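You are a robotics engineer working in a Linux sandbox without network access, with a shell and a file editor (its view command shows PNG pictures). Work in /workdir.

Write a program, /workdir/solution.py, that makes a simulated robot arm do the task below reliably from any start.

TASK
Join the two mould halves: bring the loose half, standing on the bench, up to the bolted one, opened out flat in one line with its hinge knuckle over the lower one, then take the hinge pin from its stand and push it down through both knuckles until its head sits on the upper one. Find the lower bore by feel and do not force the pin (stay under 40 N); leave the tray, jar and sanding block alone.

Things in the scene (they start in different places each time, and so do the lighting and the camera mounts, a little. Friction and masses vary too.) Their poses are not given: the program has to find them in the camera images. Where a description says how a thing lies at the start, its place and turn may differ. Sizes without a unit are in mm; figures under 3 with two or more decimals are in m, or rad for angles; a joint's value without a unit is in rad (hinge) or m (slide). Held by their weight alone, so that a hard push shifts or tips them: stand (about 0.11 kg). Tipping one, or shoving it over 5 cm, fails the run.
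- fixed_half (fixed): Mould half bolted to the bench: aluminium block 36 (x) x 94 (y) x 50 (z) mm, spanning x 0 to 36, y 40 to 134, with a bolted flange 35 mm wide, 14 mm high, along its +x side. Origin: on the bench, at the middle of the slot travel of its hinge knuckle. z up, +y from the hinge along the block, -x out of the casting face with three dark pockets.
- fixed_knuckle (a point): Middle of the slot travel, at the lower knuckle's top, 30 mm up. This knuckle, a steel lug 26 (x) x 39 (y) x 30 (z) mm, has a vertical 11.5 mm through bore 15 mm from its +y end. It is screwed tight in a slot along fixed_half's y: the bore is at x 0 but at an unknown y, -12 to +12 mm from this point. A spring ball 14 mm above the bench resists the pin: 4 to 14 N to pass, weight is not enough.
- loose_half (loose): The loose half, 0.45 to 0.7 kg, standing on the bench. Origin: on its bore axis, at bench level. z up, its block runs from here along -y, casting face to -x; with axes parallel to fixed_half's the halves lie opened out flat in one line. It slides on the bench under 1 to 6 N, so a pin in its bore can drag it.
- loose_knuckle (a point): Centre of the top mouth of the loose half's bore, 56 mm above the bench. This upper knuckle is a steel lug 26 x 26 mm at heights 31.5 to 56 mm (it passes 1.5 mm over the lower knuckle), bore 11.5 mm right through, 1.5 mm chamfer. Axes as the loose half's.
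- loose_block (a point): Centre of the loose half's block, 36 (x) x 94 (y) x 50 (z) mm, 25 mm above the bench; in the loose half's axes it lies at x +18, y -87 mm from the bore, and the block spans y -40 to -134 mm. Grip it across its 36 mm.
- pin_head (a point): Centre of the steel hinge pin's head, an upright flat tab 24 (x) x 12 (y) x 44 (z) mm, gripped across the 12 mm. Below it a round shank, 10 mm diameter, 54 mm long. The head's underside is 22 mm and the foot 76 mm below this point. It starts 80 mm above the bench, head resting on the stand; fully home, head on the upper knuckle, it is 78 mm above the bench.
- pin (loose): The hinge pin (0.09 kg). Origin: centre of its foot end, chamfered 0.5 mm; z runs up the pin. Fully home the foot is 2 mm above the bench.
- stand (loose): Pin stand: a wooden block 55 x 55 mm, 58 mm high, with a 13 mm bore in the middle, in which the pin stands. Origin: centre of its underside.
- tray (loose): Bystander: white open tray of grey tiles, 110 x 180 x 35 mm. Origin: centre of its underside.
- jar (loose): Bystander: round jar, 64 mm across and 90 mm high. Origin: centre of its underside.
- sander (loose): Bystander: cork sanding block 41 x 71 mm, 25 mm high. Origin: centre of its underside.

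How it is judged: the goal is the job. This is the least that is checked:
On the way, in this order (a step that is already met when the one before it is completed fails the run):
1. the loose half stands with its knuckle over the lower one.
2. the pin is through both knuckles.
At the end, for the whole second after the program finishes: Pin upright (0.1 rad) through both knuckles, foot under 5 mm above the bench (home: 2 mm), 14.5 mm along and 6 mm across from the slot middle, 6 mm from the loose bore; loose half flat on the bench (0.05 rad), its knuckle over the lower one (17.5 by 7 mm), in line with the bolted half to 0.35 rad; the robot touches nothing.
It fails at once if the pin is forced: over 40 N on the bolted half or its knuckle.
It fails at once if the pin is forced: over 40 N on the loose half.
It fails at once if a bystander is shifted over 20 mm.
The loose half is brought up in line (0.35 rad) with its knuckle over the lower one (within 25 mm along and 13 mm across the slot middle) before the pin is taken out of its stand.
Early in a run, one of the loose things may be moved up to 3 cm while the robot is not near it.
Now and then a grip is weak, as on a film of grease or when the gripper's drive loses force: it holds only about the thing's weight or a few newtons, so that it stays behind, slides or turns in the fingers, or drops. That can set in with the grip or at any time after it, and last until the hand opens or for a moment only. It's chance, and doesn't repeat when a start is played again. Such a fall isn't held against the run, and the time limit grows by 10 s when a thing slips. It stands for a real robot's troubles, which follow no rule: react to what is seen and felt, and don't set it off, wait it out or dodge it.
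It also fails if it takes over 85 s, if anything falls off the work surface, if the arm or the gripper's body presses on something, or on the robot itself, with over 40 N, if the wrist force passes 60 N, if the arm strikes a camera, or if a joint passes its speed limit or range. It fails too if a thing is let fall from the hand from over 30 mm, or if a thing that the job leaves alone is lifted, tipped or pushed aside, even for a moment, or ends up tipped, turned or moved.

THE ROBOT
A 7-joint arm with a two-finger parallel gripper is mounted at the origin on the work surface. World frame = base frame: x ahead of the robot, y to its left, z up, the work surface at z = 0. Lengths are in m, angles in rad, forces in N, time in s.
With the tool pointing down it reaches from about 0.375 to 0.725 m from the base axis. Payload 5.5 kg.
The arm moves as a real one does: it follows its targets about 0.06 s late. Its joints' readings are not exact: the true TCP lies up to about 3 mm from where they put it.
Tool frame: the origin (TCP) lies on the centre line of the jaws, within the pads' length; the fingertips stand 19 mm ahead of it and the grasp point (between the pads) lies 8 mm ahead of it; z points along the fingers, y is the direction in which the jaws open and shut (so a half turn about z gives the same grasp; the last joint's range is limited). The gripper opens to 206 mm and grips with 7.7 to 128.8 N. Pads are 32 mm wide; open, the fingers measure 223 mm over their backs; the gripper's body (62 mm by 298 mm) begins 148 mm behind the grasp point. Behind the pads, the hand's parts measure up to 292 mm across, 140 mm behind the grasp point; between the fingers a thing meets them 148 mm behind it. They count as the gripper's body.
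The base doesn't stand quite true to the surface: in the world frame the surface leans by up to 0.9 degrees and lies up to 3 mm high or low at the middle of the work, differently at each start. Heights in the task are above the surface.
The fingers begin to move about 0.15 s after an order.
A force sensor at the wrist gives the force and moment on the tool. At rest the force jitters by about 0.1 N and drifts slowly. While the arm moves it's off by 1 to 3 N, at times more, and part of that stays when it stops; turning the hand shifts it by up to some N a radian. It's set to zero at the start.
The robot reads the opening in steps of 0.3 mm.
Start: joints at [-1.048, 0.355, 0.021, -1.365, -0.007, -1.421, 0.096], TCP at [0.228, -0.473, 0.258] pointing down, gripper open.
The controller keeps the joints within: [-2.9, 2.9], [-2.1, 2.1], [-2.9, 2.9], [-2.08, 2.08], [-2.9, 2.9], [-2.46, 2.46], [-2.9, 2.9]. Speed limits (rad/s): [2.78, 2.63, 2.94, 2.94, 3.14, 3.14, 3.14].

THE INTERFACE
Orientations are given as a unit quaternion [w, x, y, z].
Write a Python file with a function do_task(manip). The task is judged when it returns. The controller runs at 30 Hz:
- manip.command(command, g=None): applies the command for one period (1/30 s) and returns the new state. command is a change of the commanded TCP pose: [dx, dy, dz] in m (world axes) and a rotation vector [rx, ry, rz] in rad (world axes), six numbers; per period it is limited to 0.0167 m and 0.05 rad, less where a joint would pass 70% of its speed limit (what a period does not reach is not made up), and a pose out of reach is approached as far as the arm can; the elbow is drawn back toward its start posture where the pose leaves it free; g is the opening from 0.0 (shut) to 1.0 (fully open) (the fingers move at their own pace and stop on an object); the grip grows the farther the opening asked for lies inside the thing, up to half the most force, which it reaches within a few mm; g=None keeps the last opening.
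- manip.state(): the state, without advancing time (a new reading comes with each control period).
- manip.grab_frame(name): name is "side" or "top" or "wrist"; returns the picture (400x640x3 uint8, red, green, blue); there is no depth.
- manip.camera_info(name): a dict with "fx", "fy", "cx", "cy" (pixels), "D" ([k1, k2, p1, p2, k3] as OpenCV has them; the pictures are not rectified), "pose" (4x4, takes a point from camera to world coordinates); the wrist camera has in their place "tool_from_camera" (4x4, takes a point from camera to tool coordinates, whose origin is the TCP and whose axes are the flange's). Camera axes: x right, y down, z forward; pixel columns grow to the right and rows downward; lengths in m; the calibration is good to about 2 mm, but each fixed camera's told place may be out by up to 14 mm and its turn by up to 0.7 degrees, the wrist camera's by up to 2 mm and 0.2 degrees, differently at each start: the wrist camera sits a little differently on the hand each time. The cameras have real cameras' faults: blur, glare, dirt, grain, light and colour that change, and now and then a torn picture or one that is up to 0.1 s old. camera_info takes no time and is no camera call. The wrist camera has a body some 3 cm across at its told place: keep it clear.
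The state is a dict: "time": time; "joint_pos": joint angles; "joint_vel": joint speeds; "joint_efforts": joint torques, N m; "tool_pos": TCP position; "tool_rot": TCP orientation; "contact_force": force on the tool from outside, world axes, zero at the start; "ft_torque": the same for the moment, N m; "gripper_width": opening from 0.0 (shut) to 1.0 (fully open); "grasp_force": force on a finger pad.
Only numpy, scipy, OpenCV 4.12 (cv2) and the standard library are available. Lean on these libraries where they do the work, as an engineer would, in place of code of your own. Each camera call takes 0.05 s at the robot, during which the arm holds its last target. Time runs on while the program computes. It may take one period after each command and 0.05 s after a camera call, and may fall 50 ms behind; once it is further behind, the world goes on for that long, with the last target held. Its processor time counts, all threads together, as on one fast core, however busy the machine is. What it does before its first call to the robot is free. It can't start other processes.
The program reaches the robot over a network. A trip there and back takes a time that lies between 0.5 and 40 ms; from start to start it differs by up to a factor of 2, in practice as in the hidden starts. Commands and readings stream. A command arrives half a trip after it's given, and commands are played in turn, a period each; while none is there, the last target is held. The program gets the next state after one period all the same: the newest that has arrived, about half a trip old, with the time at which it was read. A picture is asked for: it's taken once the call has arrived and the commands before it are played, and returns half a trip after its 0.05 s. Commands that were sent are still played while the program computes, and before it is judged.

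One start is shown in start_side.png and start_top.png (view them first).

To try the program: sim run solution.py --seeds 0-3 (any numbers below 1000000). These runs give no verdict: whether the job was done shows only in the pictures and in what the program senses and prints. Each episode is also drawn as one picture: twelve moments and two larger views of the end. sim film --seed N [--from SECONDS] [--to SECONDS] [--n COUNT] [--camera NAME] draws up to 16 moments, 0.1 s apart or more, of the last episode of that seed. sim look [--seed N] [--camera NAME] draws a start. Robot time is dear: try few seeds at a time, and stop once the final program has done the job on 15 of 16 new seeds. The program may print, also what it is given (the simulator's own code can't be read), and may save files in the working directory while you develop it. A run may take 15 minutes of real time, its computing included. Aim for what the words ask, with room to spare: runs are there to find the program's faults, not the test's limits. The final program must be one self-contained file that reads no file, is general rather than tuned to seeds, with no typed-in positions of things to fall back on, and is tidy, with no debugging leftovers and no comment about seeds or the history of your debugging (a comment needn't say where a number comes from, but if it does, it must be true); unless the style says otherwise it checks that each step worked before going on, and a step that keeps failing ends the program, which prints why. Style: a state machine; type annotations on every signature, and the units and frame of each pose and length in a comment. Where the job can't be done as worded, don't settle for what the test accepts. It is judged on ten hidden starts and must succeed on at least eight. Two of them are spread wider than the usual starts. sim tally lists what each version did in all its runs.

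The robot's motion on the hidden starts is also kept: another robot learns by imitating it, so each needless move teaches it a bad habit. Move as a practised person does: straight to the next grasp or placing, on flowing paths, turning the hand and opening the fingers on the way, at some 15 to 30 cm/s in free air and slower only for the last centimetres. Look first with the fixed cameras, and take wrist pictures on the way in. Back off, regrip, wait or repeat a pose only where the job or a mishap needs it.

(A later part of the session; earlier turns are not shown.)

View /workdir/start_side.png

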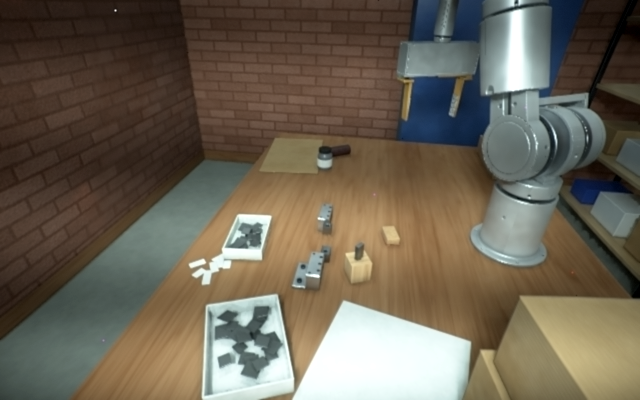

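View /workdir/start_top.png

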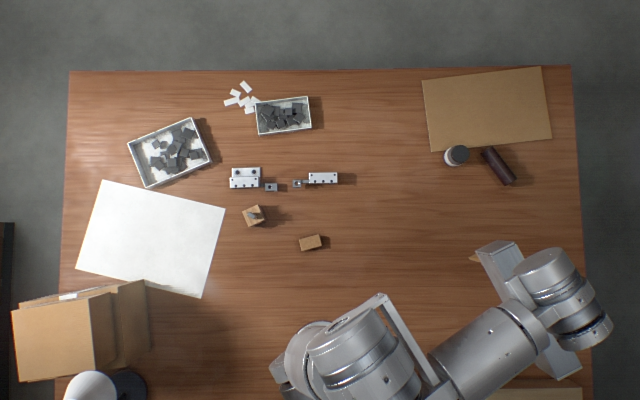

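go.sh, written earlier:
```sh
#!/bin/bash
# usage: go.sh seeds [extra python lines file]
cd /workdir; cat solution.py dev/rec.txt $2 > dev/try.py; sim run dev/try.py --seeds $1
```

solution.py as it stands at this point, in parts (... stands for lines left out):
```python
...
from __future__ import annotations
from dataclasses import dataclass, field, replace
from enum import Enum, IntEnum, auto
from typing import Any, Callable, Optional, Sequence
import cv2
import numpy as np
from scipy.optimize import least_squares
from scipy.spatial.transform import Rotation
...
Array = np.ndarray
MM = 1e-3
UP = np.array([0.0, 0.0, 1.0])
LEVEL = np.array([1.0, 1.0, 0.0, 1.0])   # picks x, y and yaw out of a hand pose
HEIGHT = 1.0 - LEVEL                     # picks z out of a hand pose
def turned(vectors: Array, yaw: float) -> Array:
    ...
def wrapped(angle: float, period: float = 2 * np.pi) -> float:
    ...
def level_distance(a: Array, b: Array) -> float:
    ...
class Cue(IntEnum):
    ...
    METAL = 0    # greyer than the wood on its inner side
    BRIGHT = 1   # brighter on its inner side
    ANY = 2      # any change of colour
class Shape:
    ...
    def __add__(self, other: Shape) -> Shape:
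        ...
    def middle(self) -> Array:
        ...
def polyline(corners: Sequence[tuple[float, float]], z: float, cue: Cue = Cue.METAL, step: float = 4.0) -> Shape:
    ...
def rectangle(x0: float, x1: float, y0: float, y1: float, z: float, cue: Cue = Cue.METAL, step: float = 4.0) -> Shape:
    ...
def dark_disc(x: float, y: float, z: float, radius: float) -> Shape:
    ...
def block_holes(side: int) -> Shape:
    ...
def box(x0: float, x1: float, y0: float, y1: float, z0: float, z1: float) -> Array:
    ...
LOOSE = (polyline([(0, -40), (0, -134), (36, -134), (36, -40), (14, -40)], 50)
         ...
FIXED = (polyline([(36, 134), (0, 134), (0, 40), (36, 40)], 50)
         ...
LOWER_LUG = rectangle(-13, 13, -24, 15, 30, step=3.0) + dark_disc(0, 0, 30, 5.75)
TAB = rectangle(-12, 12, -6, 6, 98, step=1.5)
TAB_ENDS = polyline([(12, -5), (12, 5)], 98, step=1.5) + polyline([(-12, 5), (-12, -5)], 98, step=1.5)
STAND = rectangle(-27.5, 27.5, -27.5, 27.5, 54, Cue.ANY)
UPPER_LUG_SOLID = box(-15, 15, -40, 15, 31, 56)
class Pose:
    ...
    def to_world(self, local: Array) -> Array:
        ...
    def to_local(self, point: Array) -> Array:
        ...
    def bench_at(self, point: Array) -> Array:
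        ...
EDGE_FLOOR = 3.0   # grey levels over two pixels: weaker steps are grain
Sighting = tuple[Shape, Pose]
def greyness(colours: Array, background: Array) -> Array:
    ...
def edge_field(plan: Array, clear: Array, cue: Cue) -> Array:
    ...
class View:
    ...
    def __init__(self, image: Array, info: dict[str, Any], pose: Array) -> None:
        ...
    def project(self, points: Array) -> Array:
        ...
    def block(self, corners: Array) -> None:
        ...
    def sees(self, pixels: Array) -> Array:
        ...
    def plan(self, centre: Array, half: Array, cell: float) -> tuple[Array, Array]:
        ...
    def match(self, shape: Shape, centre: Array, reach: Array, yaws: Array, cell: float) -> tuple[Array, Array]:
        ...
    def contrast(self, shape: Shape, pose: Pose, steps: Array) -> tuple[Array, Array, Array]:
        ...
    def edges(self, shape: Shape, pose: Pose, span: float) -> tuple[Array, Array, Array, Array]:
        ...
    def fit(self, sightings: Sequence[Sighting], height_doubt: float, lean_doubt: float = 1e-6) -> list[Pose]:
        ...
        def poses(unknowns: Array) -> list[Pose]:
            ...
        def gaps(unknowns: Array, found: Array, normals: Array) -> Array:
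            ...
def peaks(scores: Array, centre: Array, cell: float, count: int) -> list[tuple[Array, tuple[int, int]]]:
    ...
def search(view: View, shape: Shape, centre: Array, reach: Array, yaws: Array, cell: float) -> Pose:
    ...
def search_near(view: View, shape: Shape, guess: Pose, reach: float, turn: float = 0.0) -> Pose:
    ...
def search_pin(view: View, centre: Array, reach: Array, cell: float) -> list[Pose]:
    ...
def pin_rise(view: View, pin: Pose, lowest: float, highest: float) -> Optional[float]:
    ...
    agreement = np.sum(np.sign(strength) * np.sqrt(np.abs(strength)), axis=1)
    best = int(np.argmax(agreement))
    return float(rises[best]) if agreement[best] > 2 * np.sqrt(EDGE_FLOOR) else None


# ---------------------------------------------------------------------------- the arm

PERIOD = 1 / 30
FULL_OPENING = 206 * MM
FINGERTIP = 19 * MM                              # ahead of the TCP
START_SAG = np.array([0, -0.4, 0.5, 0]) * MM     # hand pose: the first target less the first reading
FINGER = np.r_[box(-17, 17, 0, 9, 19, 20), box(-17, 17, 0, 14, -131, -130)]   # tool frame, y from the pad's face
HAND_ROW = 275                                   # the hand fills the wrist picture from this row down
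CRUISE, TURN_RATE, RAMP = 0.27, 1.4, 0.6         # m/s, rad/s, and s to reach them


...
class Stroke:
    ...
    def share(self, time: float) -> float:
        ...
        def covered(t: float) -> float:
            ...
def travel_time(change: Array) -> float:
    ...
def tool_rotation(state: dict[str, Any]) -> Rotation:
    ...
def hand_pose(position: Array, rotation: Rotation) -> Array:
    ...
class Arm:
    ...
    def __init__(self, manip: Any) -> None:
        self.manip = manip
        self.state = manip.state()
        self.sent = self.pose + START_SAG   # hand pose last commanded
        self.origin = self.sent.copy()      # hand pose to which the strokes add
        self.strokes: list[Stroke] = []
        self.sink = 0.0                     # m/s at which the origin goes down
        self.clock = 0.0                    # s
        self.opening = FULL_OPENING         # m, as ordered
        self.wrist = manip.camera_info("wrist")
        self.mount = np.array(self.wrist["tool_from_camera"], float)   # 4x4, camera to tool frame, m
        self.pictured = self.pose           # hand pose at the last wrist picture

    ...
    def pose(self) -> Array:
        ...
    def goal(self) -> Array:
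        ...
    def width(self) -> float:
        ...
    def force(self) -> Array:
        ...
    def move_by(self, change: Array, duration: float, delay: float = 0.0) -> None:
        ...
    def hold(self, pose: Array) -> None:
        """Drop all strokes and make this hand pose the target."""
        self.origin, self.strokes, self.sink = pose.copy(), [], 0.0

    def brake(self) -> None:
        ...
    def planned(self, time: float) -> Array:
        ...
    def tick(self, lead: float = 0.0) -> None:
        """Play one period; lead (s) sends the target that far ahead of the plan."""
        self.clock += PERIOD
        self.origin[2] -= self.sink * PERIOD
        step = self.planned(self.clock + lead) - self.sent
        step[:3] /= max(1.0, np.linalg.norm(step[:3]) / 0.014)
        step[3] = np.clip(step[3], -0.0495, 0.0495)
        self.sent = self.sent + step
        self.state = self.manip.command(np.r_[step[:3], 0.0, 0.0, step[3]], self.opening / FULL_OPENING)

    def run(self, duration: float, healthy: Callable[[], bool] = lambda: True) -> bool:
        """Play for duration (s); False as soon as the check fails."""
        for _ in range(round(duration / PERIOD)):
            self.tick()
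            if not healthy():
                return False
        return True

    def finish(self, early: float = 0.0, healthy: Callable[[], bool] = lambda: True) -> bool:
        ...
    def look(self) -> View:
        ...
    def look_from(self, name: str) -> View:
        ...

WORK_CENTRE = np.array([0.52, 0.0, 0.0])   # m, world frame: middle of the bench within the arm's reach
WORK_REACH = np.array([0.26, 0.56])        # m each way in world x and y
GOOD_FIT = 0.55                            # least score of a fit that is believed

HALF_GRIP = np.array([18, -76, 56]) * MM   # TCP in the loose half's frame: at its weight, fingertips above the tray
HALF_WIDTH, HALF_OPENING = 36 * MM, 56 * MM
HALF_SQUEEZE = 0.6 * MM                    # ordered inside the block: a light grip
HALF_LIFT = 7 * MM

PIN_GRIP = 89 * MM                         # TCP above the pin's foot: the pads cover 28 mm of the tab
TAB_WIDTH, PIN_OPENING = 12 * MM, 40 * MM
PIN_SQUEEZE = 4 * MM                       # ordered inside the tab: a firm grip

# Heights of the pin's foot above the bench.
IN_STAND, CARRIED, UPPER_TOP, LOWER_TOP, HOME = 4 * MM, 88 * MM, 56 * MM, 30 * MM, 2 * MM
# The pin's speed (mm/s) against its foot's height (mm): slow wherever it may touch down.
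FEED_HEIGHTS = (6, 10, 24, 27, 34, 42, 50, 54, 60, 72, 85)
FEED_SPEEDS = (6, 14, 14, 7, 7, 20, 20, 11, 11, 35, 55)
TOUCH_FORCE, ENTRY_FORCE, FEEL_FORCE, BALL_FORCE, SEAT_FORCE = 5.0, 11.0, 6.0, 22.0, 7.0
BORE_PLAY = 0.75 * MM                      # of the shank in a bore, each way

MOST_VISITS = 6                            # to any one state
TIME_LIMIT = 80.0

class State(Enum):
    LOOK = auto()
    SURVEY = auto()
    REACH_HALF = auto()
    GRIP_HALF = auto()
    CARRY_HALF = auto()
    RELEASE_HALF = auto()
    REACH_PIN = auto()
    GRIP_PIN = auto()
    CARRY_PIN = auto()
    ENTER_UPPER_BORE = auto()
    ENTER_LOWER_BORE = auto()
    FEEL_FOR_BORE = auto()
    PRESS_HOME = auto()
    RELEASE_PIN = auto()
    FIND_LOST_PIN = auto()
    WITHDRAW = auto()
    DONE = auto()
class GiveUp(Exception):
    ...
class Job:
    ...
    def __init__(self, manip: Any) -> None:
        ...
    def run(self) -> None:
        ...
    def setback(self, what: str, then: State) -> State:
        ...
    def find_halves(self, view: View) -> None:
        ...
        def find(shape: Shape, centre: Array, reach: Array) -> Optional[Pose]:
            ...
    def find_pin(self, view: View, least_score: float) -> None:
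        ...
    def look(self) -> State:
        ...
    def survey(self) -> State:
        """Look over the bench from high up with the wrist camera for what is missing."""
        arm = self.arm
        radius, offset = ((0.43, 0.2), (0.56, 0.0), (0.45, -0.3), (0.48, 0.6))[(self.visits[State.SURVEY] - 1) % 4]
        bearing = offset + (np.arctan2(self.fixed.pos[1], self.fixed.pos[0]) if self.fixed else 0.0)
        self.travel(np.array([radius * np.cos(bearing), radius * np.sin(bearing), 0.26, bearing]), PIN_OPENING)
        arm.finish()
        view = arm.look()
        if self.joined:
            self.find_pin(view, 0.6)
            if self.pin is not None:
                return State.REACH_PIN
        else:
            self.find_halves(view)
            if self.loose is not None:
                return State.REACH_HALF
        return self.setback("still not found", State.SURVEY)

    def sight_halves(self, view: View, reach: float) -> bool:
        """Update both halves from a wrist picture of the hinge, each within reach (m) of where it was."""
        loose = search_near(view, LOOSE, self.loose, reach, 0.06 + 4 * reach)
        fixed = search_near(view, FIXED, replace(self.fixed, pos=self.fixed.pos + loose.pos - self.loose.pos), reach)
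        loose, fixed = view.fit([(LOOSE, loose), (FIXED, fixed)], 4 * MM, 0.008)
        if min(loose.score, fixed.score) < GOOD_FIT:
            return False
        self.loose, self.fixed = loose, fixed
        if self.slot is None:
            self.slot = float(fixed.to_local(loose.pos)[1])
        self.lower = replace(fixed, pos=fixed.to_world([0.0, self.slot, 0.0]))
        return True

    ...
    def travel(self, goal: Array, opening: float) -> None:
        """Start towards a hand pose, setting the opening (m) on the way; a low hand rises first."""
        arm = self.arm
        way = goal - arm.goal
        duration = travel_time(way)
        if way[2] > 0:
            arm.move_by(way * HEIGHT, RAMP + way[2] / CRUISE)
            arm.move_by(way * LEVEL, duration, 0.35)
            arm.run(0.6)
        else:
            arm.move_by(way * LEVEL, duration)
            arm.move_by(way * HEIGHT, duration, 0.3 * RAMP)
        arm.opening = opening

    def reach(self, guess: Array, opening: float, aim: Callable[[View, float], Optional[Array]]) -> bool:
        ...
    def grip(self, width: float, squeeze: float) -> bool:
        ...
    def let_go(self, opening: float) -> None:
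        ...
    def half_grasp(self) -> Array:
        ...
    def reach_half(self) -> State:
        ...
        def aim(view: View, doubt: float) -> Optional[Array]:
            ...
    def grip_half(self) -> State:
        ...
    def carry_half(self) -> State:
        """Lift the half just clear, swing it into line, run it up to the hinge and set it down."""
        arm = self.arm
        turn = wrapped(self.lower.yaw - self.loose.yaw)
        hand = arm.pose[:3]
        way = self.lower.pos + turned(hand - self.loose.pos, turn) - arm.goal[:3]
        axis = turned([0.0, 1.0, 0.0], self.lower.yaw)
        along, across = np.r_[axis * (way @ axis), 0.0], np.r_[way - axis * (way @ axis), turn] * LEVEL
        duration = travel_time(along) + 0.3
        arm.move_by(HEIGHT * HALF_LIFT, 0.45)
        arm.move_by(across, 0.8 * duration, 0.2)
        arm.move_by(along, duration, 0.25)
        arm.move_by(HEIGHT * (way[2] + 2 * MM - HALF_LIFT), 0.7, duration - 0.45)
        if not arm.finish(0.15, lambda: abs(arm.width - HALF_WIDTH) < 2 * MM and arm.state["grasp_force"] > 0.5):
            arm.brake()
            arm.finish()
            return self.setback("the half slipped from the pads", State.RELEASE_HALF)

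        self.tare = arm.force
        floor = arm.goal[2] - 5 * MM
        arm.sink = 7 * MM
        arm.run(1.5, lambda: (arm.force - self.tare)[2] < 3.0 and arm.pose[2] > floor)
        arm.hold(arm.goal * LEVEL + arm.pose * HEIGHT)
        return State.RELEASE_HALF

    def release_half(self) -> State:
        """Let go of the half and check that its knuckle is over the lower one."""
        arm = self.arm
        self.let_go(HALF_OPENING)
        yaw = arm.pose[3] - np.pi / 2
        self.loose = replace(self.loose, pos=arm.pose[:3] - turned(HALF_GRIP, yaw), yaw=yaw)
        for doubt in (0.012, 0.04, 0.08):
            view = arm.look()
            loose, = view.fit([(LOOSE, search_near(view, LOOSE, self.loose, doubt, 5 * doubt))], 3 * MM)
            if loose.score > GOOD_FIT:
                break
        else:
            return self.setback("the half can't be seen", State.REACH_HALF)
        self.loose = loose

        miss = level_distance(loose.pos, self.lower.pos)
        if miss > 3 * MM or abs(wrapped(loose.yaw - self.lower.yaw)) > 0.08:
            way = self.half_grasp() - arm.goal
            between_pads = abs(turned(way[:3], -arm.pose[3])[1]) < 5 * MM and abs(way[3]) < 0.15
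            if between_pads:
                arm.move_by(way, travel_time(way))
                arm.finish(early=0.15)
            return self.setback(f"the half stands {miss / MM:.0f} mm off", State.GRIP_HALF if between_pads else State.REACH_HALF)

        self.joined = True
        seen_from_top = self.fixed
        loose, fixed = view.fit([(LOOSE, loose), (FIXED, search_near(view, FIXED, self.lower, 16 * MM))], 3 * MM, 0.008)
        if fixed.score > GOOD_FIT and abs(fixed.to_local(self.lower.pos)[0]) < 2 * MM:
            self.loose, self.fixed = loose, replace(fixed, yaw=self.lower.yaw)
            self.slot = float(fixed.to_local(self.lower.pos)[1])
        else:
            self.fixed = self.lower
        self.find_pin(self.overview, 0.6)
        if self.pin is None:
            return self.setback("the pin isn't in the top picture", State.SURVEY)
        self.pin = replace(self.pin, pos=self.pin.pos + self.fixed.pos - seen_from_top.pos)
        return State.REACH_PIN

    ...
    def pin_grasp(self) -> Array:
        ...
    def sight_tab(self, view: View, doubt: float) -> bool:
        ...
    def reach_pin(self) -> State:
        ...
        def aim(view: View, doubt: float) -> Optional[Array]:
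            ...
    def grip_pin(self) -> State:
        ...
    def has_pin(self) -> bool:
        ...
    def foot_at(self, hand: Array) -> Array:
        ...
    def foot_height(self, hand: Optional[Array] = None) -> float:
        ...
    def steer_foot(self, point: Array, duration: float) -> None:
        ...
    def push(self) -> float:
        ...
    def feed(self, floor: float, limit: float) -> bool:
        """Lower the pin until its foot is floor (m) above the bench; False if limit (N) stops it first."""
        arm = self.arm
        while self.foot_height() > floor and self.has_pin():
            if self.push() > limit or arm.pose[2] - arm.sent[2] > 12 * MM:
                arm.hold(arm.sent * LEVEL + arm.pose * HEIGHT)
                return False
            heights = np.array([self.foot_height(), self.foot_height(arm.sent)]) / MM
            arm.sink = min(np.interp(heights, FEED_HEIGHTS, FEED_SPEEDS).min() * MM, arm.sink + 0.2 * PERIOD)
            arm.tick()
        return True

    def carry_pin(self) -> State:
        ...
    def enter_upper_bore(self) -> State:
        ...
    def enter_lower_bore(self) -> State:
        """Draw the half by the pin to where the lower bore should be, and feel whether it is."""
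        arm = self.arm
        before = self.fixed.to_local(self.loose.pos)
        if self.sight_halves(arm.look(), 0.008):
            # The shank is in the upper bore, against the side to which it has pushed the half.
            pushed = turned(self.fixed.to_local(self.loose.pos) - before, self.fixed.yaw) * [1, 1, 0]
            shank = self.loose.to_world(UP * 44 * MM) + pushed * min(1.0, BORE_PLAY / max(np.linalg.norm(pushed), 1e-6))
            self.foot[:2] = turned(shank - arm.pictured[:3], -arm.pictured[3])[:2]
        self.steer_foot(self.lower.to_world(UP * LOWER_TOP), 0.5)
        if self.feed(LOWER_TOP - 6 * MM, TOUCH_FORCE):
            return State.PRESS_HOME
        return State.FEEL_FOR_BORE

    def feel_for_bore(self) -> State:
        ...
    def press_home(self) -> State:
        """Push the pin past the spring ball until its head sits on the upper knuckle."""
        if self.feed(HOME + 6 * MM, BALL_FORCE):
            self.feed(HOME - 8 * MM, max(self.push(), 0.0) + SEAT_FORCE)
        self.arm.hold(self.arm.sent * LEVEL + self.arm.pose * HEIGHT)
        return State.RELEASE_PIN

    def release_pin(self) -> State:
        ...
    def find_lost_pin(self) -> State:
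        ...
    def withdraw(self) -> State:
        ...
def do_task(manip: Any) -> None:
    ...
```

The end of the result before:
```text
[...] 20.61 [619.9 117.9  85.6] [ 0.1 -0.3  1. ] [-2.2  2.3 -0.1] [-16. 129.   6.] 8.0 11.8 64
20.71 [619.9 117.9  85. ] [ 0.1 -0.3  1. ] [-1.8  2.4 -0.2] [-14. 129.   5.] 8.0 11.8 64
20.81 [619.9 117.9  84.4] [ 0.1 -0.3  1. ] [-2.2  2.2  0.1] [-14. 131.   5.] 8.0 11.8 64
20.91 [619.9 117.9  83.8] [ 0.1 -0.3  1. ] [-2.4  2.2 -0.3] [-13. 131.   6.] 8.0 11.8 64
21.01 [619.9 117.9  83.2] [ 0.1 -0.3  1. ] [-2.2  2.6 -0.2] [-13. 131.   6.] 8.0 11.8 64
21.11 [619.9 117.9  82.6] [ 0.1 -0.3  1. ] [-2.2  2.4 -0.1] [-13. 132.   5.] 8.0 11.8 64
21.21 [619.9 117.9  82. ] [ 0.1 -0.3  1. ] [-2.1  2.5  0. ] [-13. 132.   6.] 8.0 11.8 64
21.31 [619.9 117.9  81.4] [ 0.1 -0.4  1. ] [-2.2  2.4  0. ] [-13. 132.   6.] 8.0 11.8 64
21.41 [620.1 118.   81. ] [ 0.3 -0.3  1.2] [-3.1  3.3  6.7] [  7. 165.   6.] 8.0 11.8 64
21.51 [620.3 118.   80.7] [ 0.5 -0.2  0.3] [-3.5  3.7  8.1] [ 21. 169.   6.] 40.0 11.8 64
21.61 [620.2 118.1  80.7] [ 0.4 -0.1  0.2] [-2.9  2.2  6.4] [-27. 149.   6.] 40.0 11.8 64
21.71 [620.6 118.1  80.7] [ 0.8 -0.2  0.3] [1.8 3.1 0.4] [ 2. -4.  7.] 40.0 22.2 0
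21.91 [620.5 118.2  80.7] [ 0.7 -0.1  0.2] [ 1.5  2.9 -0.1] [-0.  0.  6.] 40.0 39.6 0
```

```bash
cd /workdir; python3 - <<'E'
s=open('solution.py').read()
def rep(a,b,n=1):
    global s
    assert s.count(a)==n,(a,s.count(a)); s=s.replace(a,b)
rep("""        self.sink = 0.0                     # m/s at which the origin goes down
""","""        self.sinking = 0.0                  # m/s at which sink() last lowered the hand
""")
rep("self.origin, self.strokes, self.sink = pose.copy(), [], 0.0","self.origin, self.strokes, self.sinking = pose.copy(), [], 0.0")
rep("        self.origin[2] -= self.sink * PERIOD\n","")
rep('''    def run(self, duration: float, healthy''','''    def sink(self, speed: float) -> None:
        """Play one period, going down at about this speed (m/s).

        The target never gets far below the hand: a joint that has stuck would make that up in a rush.
        """
        self.sinking = min(speed, self.sinking + 0.2 * PERIOD)
        lowest = self.pose[2] - LAG * self.sinking - 0.5 * MM
        self.origin[2] -= min(self.sinking * PERIOD, max(self.sent[2] - lowest, 0.0))
        self.tick()

    def stop_sinking(self) -> None:
        """Drop all strokes and make the hand's present height the target, which ends a push."""
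        self.hold(self.sent * LEVEL + self.pose * HEIGHT)

    def run(self, duration: float, healthy''')
rep("PERIOD = 1 / 30\n","PERIOD = 1 / 30\nLAG = 0.135                                      # s by which a reading trails the next target\n")
a=s.index("        arm.move_by(HEIGHT * (way[2] + 2 * MM - HALF_LIFT)");b=s.index("        return State.RELEASE_HALF\n\n    def release_half")
s=s[:a]+'''        if not arm.finish(0.55, lambda: abs(arm.width - HALF_WIDTH) < 2 * MM and arm.state["grasp_force"] > 0.5):
            arm.brake()
            arm.finish()
            return self.setback("the half slipped from the pads", State.RELEASE_HALF)

        self.tare = arm.force
        earliest, latest = arm.clock + 0.55, arm.clock + 3.0
        while self.push() < 3.5 and arm.pose[2] > hand[2] - 4 * MM and arm.clock < latest:
            arm.sink(8 * MM)
        arm.run(earliest - arm.clock)
        arm.stop_sinking()
'''+s[b:]
rep("HALF_SQUEEZE = 0.6 * MM ","HALF_SQUEEZE = 0.45 * MM")
rep("HALF_LIFT = 7 * MM","HALF_LIFT = 6 * MM")
rep("""        arm = self.arm
        self.let_go(HALF_OPENING)
        yaw =""","""        arm = self.arm
        if self.visits[State.RELEASE_HALF] == 1:
            arm.opening = HALF_OPENING
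            arm.tick()
            self.find_pin(self.overview, 0.6)   # while the fingers get moving
        self.let_go(HALF_OPENING)
        yaw =""")
rep("""        self.find_pin(self.overview, 0.6)
        if self.pin is None:""","""        if self.pin is None:""")
rep("""            if self.push() > limit or arm.pose[2] - arm.sent[2] > 12 * MM:
                arm.hold(arm.sent * LEVEL + arm.pose * HEIGHT)
                return False
            heights = np.array([self.foot_height(), self.foot_height(arm.sent)]) / MM
            arm.sink = min(np.interp(heights, FEED_HEIGHTS, FEED_SPEEDS).min() * MM, arm.sink + 0.2 * PERIOD)
            arm.tick()
""","""            if self.push() > limit or arm.state["time"] > TIME_LIMIT:
                arm.stop_sinking()
                return False
            heights = np.array([self.foot_height(), self.foot_height(arm.sent)]) / MM
            arm.sink(np.interp(heights, FEED_HEIGHTS, FEED_SPEEDS).min() * MM)
""")
rep("        self.arm.hold(self.arm.sent * LEVEL + self.arm.pose * HEIGHT)\n","        self.arm.stop_sinking()\n")
rep("FEED_HEIGHTS = (6, 10, 24, 27, 34, 42, 50, 54, 60, 72, 85)\nFEED_SPEEDS = (6, 14, 14, 7, 7, 20, 20, 11, 11, 35, 55)","FEED_HEIGHTS = (7, 12, 20, 25, 36, 42, 48, 52, 61, 72, 85)\nFEED_SPEEDS = (8, 18, 18, 9, 9, 18, 18, 13, 13, 35, 55)")
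rep("self.feed(LOWER_TOP - 6 * MM","self.feed(LOWER_TOP - 8 * MM")
rep("3 * MM, 0.008)","3 * MM, 0.002)");rep("4 * MM, 0.008)","4 * MM, 0.002)")
open('solution.py','w').write(s)
E
dev/go.sh 0 ; dev/go.sh 2-4
```

```text
seed 0: ran (33.61 s, 0.36 s of it while the program computed)
  peaks (forces smoothed over 0.04 s; joint_speed as a share of its limit): {'wrist_N': 29.31, 'joint_speed': 0.32}
  printed:
       pic0 ? [570.9  -3.6  -0.3] 6.027 r0.64 s0.84 [-0.  0.]
       pic0 L [569.5 -76.1  -0.2] 6.051 r0.67 s0.96 [-0. -0.]
    0.0 look dFz 0..0 
       pic1 L [565.4 -72.9 -14. ] 6.110 r0.77 s0.70 [ 0. -0.]
       pic2 L [565.3 -77.8   1.9] 6.069 r0.63 s0.81 [ 0. -0.]
    0.0 reach_half dFz -2..2 
       pic3 L [565.5 -77.3   2.1] 6.075 r0.49 s0.59 [ 0. -0.]
       pic3 lug [567.7   1.1   2.2] 6.031 r0.90 s0.75 [ 0. -0.]
    4.1 grip_half dFz -6..1 grip 18 mounty -0.6
    4.7 carry_half dFz -6..9 
       pic4 L [567.3   0.1   0.2] -0.260 r0.63 s0.77 [ 0. -0.]
       pic4 L [567.3   0.1   0.4] -0.260 r0.77 s0.76 | F [565.   -6.1   0.4] 6.038 r0.54 s0.70 [0.1 0. ]
    6.6 release_half dFz -13..16 placed [ 0.3 -1.  -1.8] slot 7.6
       pic5 tab [538.4 337.8   4.4] 0.672 r0.77 s0.71 [0.1 0. ]
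       pic6 tab [537.9 334.5   4.4] 0.364 r0.45 s0.62 [0.1 0. ]
       pic7 tab [556.  354.3   4.4] 0.089 r0.40 s0.25 [0.1 0. ]
       pic8 tab [536.9 338.3   4.4] 3.127 r0.52 s0.44 [0.1 0. ]
       pic9 tab [537.2 337.6   4.4] 3.050 r0.48 s0.38 [0.1 0. ]
       pic10 tab [537.4 337.5   4.4] 0.006 r0.52 s0.46 [0.1 0. ]
    12.3 s: the pin isn't under the hand; next SURVEY
    7.0 reach_pin dFz -2..3 
    12.3 survey dFz -2..3 
       pic12 tab [540.  334.3   4.4] 0.673 r0.74 s0.77 [0.1 0. ]
       pic13 tab [556.8 361.5   4.4] 0.309 r0.34 s0.54 [0.1 0. ]
       pic14 tab [540.  331.9   4.4] 0.744 r0.52 s0.54 [0.1 0. ]
       pic15 tab [540.5 333.3   4.4] 0.786 r0.52 s0.62 [0.1 0. ]
       pic16 tab [540.7 333.6   4.4] 0.763 r0.36 s0.65 [0.1 0. ]
    14.5 reach_pin dFz -2..2 
       pic17 tab [538.9 333.4   4.4] 0.707 r0.64 s0.77 [0.1 0. ]
    19.2 grip_pin dFz -0..1 foot [ -1.    0.  -88.8] h 2.2
    19.8 carry_pin dFz -2..2 
       rise None
       pic18 L [567.2   1.9   1.8] -0.261 r0.71 s0.80 | F [565.2  -5.5   1.8] 6.041 r0.84 s0.81 [0.2 0.1]
       pic19 L [567.6   2.4   4.6] -0.261 r0.67 s0.83 | F [565.2  -6.1   4.6] 6.042 r0.84 s0.84 [0.3 0.3]
    24.8 s: the pin met the upper knuckle; next ENTER_UPPER_BORE
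    22.1 enter_upper_bore dFz -2..23 foot [ -1.    0.  -88.8] h 61.3
       rise -6.0
    the pin has slid 6 mm down in the pads
       pic20 L [567.4   3.3   4.4] -0.261 r0.68 s0.89 | F [565.2  -5.9   4.4] 6.040 r0.87 s0.88 [0.5 0.4]
       pic21 L [567.4   3.3   4.6] -0.261 r0.67 s0.87 | F [565.3  -6.    4.6] 6.040 r0.85 s0.90 [0.6 0.5]
    24.8 enter_upper_bore dFz -1..0 foot [ -1.    0.  -94.8] h 46.3
       pic22 L [567.2   3.2   4.2] -0.261 r0.63 s0.88 | F [565.1  -5.8   4.2] 6.039 r0.85 s0.85 [0.7 0.6]
    26.1 enter_lower_bore dFz -1..6 foot [ -1.5  -0.3 -94.8] h 42.9
    26.4 feel_for_bore dFz -7..25 foot [ -1.5  -0.3 -94.8] h 39.5
    28.4 press_home dFz -2..22 foot [ -1.5  -0.3 -94.8] h 16.6
       rise -8.0
    31.0 release_pin dFz -24..0 
    31.4 withdraw dFz -2..1 
    done: the pin is home
    KEY dfb932
seed 0 drawn, picture: /workdir/pics/film_5_0.png
1 run
seed 2: ran (24.84 s, 0.3 s of it while the program computed)
  peaks (forces smoothed over 0.04 s; joint_speed as a share of its limit): {'wrist_N': 22.17, 'joint_speed': 0.4}
  printed:
       pic0 ? [637.1  83.1  -0.1] 6.065 r0.69 s0.95 [-0.  0.]
       pic0 L [626.2  -9.   -0. ] 5.952 r0.66 s0.99 [-0. -0.]
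    0.0 look dFz 0..0 
       pic1 L [615.6 -13.3  -1.5] 5.966 r0.92 s0.82 [0. 0.]
       pic2 L [615.6 -15.3  -3.1] 5.955 r0.87 s0.65 [-0.  0.]
    0.0 reach_half dFz -2..2 
       pic3 L [616.3 -14.6  -2.8] 5.961 r0.48 s0.69 [-0. -0.]
       pic3 lug [625.3  78.2  -2.8] 6.065 r0.72 s0.53 [ 0. -0.]
       pic4 L [616.3 -14.7  -2.7] 5.963 r0.49 s0.70 [-0. -0.]
       pic4 lug [625.2  78.2  -2.7] 6.053 r0.72 s0.53 [ 0. -0.]
       pic5 L [616.3 -14.4  -2.5] 5.962 r0.49 s0.78 [-0. -0.]
       pic5 lug [625.2  77.9  -2.5] 6.056 r0.72 s0.62 [ 0. -0.]
    4.3 grip_half dFz -4..3 grip 18 mounty -0.9
    5.2 carry_half dFz -1..19 
       pic6 L [624.3  77.9  -2.6] -0.226 r0.54 s0.63 [-0. -0.]
       pic6 L [624.3  77.8  -2.7] -0.226 r0.63 s0.62 | F [623.7  76.5  -2.7] 6.057 r0.49 s0.73 [-0.3 -0.2]
    7.2 release_half dFz -20..5 placed [-0.1 -0.4 -0.2] slot 1.9
       pic7 tab [440.6 230.6   1.3] 0.804 r0.74 s0.48 [-0.3 -0.2]
       pic8 tab [443.4 228.4   1.3] 0.900 r0.71 s0.65 [-0.3 -0.2]
       pic9 tab [442.3 228.8   1.3] 0.853 r0.76 s0.62 [-0.3 -0.2]
    7.7 reach_pin dFz -2..2 
       pic10 tab [441.2 229.    1.3] 0.805 r0.78 s0.73 [-0.3 -0.2]
    11.4 grip_pin dFz 0..1 foot [  0.1   0.  -88.7] h 3.8
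    12.0 carry_pin dFz -2..2 
       rise -2.5
       pic11 L [625.4  79.2   1. ] -0.237 r0.86 s0.73 | F [624.9  75.4   1. ] 6.065 r0.88 s0.83 [-0.  -0.2]
       pic12 L [625.   79.8   1.9] -0.230 r0.76 s0.65 | F [624.3  75.9   1.9] 6.067 r0.86 s0.81 [ 0.1 -0.1]
    13.9 enter_upper_bore dFz -2..4 foot [  0.1   0.  -88.7] h 46.5
       pic13 L [626.9  80.4   1.6] -0.257 r0.71 s0.67 | F [624.4  76.    1.6] 6.069 r0.88 s0.82 [0.4 0.1]
    16.2 enter_lower_bore dFz -1..9 foot [  2.8   0.4 -88.7] h 23.9
    18.7 feel_for_bore dFz -10..4 foot [  2.8   0.4 -88.7] h 20.8
    19.6 press_home dFz -0..10 foot [  2.8   0.4 -88.7] h -4.8
       rise 3.0
    22.2 release_pin dFz -11..12 
    22.6 withdraw dFz -3..2 
    done: the pin is home
    KEY 93cdb3
seed 3: ran (29.75 s, 0.33 s of it while the program computed)
  peaks (forces smoothed over 0.04 s; joint_speed as a share of its limit): {'wrist_N': 27.14, 'joint_speed': 0.58}
  printed:
       pic0 ? [462.1  59.    0.1] -0.014 r0.68 s0.81 [-0. -0.]
       pic0 L [457.5 -16.5   0.2] 0.099 r0.67 s0.95 [-0. -0.]
    0.0 look dFz 0..0 
       pic1 L [457.3  -5.4  -2.4] 0.107 r0.86 s0.63 [-0.  0.]
       pic2 L [457.1  -7.5  -6.8] 0.107 r0.81 s0.74 [-0.  0.]
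    0.0 reach_half dFz -2..2 
       pic3 L [456.7  -7.2  -3.5] 0.122 r0.51 s0.76 [0. 0.]
       pic3 lug [461.5  59.6  -3.4] -0.038 r0.95 s0.60 [0. 0.]
    4.4 grip_half dFz -6..8 grip 19 mounty -0.4
    5.0 carry_half dFz -14..11 
       pic4 L [460.9  58.   -8.1] -0.030 r0.56 s0.68 [-0.  0.]
       pic4 L [460.7  58.2  -6.4] -0.020 r0.68 s0.50 | F [459.   70.4  -6.4] -0.051 r0.43 s0.70 [ 0.  -0.5]
    6.9 release_half dFz -18..0 placed [-0.2 -1.5 -4.6] slot None
       pic5 tab [400.7 201.9  -4.1] 2.810 r0.27 s0.33 [-0.  0.]
       pic6 tab [395.4 189.7  -4.1] 2.510 r0.75 s0.79 [0. 0.]
       pic7 tab [394.9 190.9  -4.1] 2.615 r0.59 s0.81 [-0.  0.]
    7.3 reach_pin dFz -3..3 
       pic8 tab [394.8 190.6  -4.1] 2.470 r0.54 s0.50 [0. 0.]
    11.4 grip_pin dFz -0..11 foot [ -0.2  -0.  -88.4] h -0.6
    12.1 carry_pin dFz -14..10 
       rise 1.5
       pic9 L [462.4  59.1  -1.8] -0.028 r0.88 s0.87 | F [461.6  68.8  -1.8] -0.025 r0.83 s0.79 [0.8 0.4]
       pic10 L [461.8  59.   -3.5] -0.026 r0.77 s0.77 | F [461.4  69.2  -3.5] -0.026 r0.86 s0.78 [1.6 0.6]
    16.5 s: the pin met the upper knuckle; next ENTER_UPPER_BORE
    13.7 enter_upper_bore dFz -1..28 foot [ -0.2  -0.  -88.4] h 62.4
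       rise 1.0
       pic11 L [460.   58.4  -2.9] 0.020 r0.78 s0.80 | F [461.9  69.5  -2.9] -0.027 r0.86 s0.74 [2. 1.]
       pic12 L [459.7  58.2  -3.5] 0.020 r0.77 s0.79 | F [461.3  69.   -3.5] -0.028 r0.85 s0.79 [2.6 1.1]
    18.9 s: the pin met the upper knuckle; next ENTER_UPPER_BORE
    16.5 enter_upper_bore dFz -2..27 foot [ -0.2  -0.  -88.4] h 62.5
       rise 1.0
       pic13 L [457.5  57.2  -4. ] 0.066 r0.76 s0.82 | F [461.3  69.1  -4. ] -0.026 r0.86 s0.76 [3.4 1.3]
       pic14 L [457.9  57.3  -3.8] 0.066 r0.76 s0.81 | F [461.8  69.2  -3.7] -0.025 r0.87 s0.82 [4.2 1.5]
    21.2 s: the pin met the upper knuckle; next ENTER_UPPER_BORE
    18.9 enter_upper_bore dFz -2..25 foot [ -0.2  -0.  -88.4] h 62.9
       rise 1.0
       pic15 L [456.4  56.1  -3.5] 0.110 r0.75 s0.82 | F [461.7  69.4  -3.4] -0.028 r0.85 s0.76 [5.  1.8]
       pic16 L [456.4  56.1  -3.8] 0.109 r0.77 s0.86 | F [461.7  69.2  -3.8] -0.025 r0.87 s0.77 [5.8 2.2]
    23.6 s: the pin met the upper knuckle; next ENTER_UPPER_BORE
    21.2 enter_upper_bore dFz -2..30 foot [ -0.2  -0.  -88.4] h 63.4
       rise 1.0
       pic17 L [454.8  55.5  -4.4] 0.140 r0.74 s0.84 | F [461.2  69.2  -4.4] -0.028 r0.86 s0.77 [6.3 2.4]
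       pic18 L [455.2  55.6  -4.3] 0.139 r0.78 s0.88 | F [461.6  69.5  -4.2] -0.028 r0.87 s0.77 [7.  2.7]
    26.0 s: the pin met the upper knuckle; next ENTER_UPPER_BORE
    23.6 enter_upper_bore dFz -2..29 foot [ -0.2  -0.  -88.4] h 63.4
       rise 1.5
       pic19 L [453.3  55.   -4.4] 0.172 r0.75 s0.85 | F [461.7  69.3  -4.3] -0.023 r0.87 s0.77 [7.7 2.9]
       pic20 L [453.6  55.   -4.1] 0.173 r0.77 s0.86 | F [461.6  69.3  -4. ] -0.028 r0.87 s0.80 [8.1 3.3]
    28.4 s: the pin met the upper knuckle; next ENTER_UPPER_BORE
    26.0 enter_upper_bore dFz -2..30 foot [ -0.2  -0.  -88.4] h 63.0
    gave up: ENTER_UPPER_BORE keeps failing
    KEY eb8137
seed 4: ran (23.19 s, 0.27 s of it while the program computed)
  peaks (forces smoothed over 0.04 s; joint_speed as a share of its limit): {'wrist_N': 17.44, 'joint_speed': 0.46}
  printed:
       pic0 ? [667.5  61.7  -0.7] 6.054 r0.68 s0.90 [-0. -0.]
       pic0 L [650.2   6.3  -0.8] -0.044 r0.67 s0.96 [-0.  0.]
    0.0 look dFz 0..0 
       pic1 L [661.5   1.5   0.6] -0.034 r0.84 s0.74 [-0. -0.]
       pic2 L [661.5   1.1   0.3] -0.026 r0.85 s0.62 [-0. -0.]
    0.0 reach_half dFz -3..2 
       pic3 L [660.4   1.    0.5] -0.007 r0.47 s0.64 [-0. -0.]
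       pic3 lug [679.4  60.8   0.5] 6.062 r0.95 s0.69 [ 0. -0.]
    4.4 grip_half dFz -4..1 grip 19 mounty -0.7
    5.0 carry_half dFz -1..19 
       pic4 L [680.2  60.9   0.3] -0.249 r0.66 s0.64 [-0. -0.]
       pic4 L [679.2  59.7  -4.1] -0.244 r0.64 s0.69 | F [678.   59.3  -4.1] 6.063 r0.51 s0.68 [-0.6 -0.2]
    7.0 release_half dFz -14..8 placed [ 0.5 -1.1 -4.6] slot 1.5
       pic5 tab [428.1 172.9   0.1] 0.525 r0.66 s0.88 [-0.6 -0.2]
       pic6 tab [431.  172.6   0.1] 0.538 r0.73 s0.65 [-0.6 -0.2]
    7.4 reach_pin dFz -3..2 
       pic7 tab [428.9 172.4   0.1] 0.555 r0.68 s0.73 [-0.6 -0.2]
    10.7 grip_pin dFz 0..2 foot [ -1.9   0.  -88.6] h -0.4
    11.3 carry_pin dFz -4..1 
       rise -5.0
    the pin has slid 5 mm down in the pads
       pic8 L [682.   59.4  -1.5] -0.254 r0.90 s0.80 | F [680.3  57.7  -1.5] 6.059 r0.91 s0.88 [-0.7 -0.6]
       pic9 L [681.   60.7   0.9] -0.248 r0.78 s0.77 | F [679.1  57.9   0.9] 6.060 r0.89 s0.80 [-0.9 -1.1]
    13.3 enter_upper_bore dFz -1..0 foot [ -1.9   0.  -93.6] h 46.6
       pic10 L [680.9  60.5   0.3] -0.246 r0.74 s0.77 | F [679.4  58.    0.3] 6.063 r0.87 s0.79 [-1.1 -1.5]
    15.4 enter_lower_bore dFz -1..4 foot [ -2.7  -0.5 -93.6] h 21.8
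    18.0 press_home dFz -1..4 foot [ -2.7  -0.5 -93.6] h -6.2
       rise 1.5
    20.6 release_pin dFz -2..0 
    21.0 withdraw dFz -3..1 
    done: the pin is home
    KEY f981ae
seed 2 drawn, picture: /workdir/pics/film_8_2.png
seed 3 drawn, picture: /workdir/pics/film_8_3.png
seed 4 drawn, picture: /workdir/pics/film_8_4.png
3 run
```

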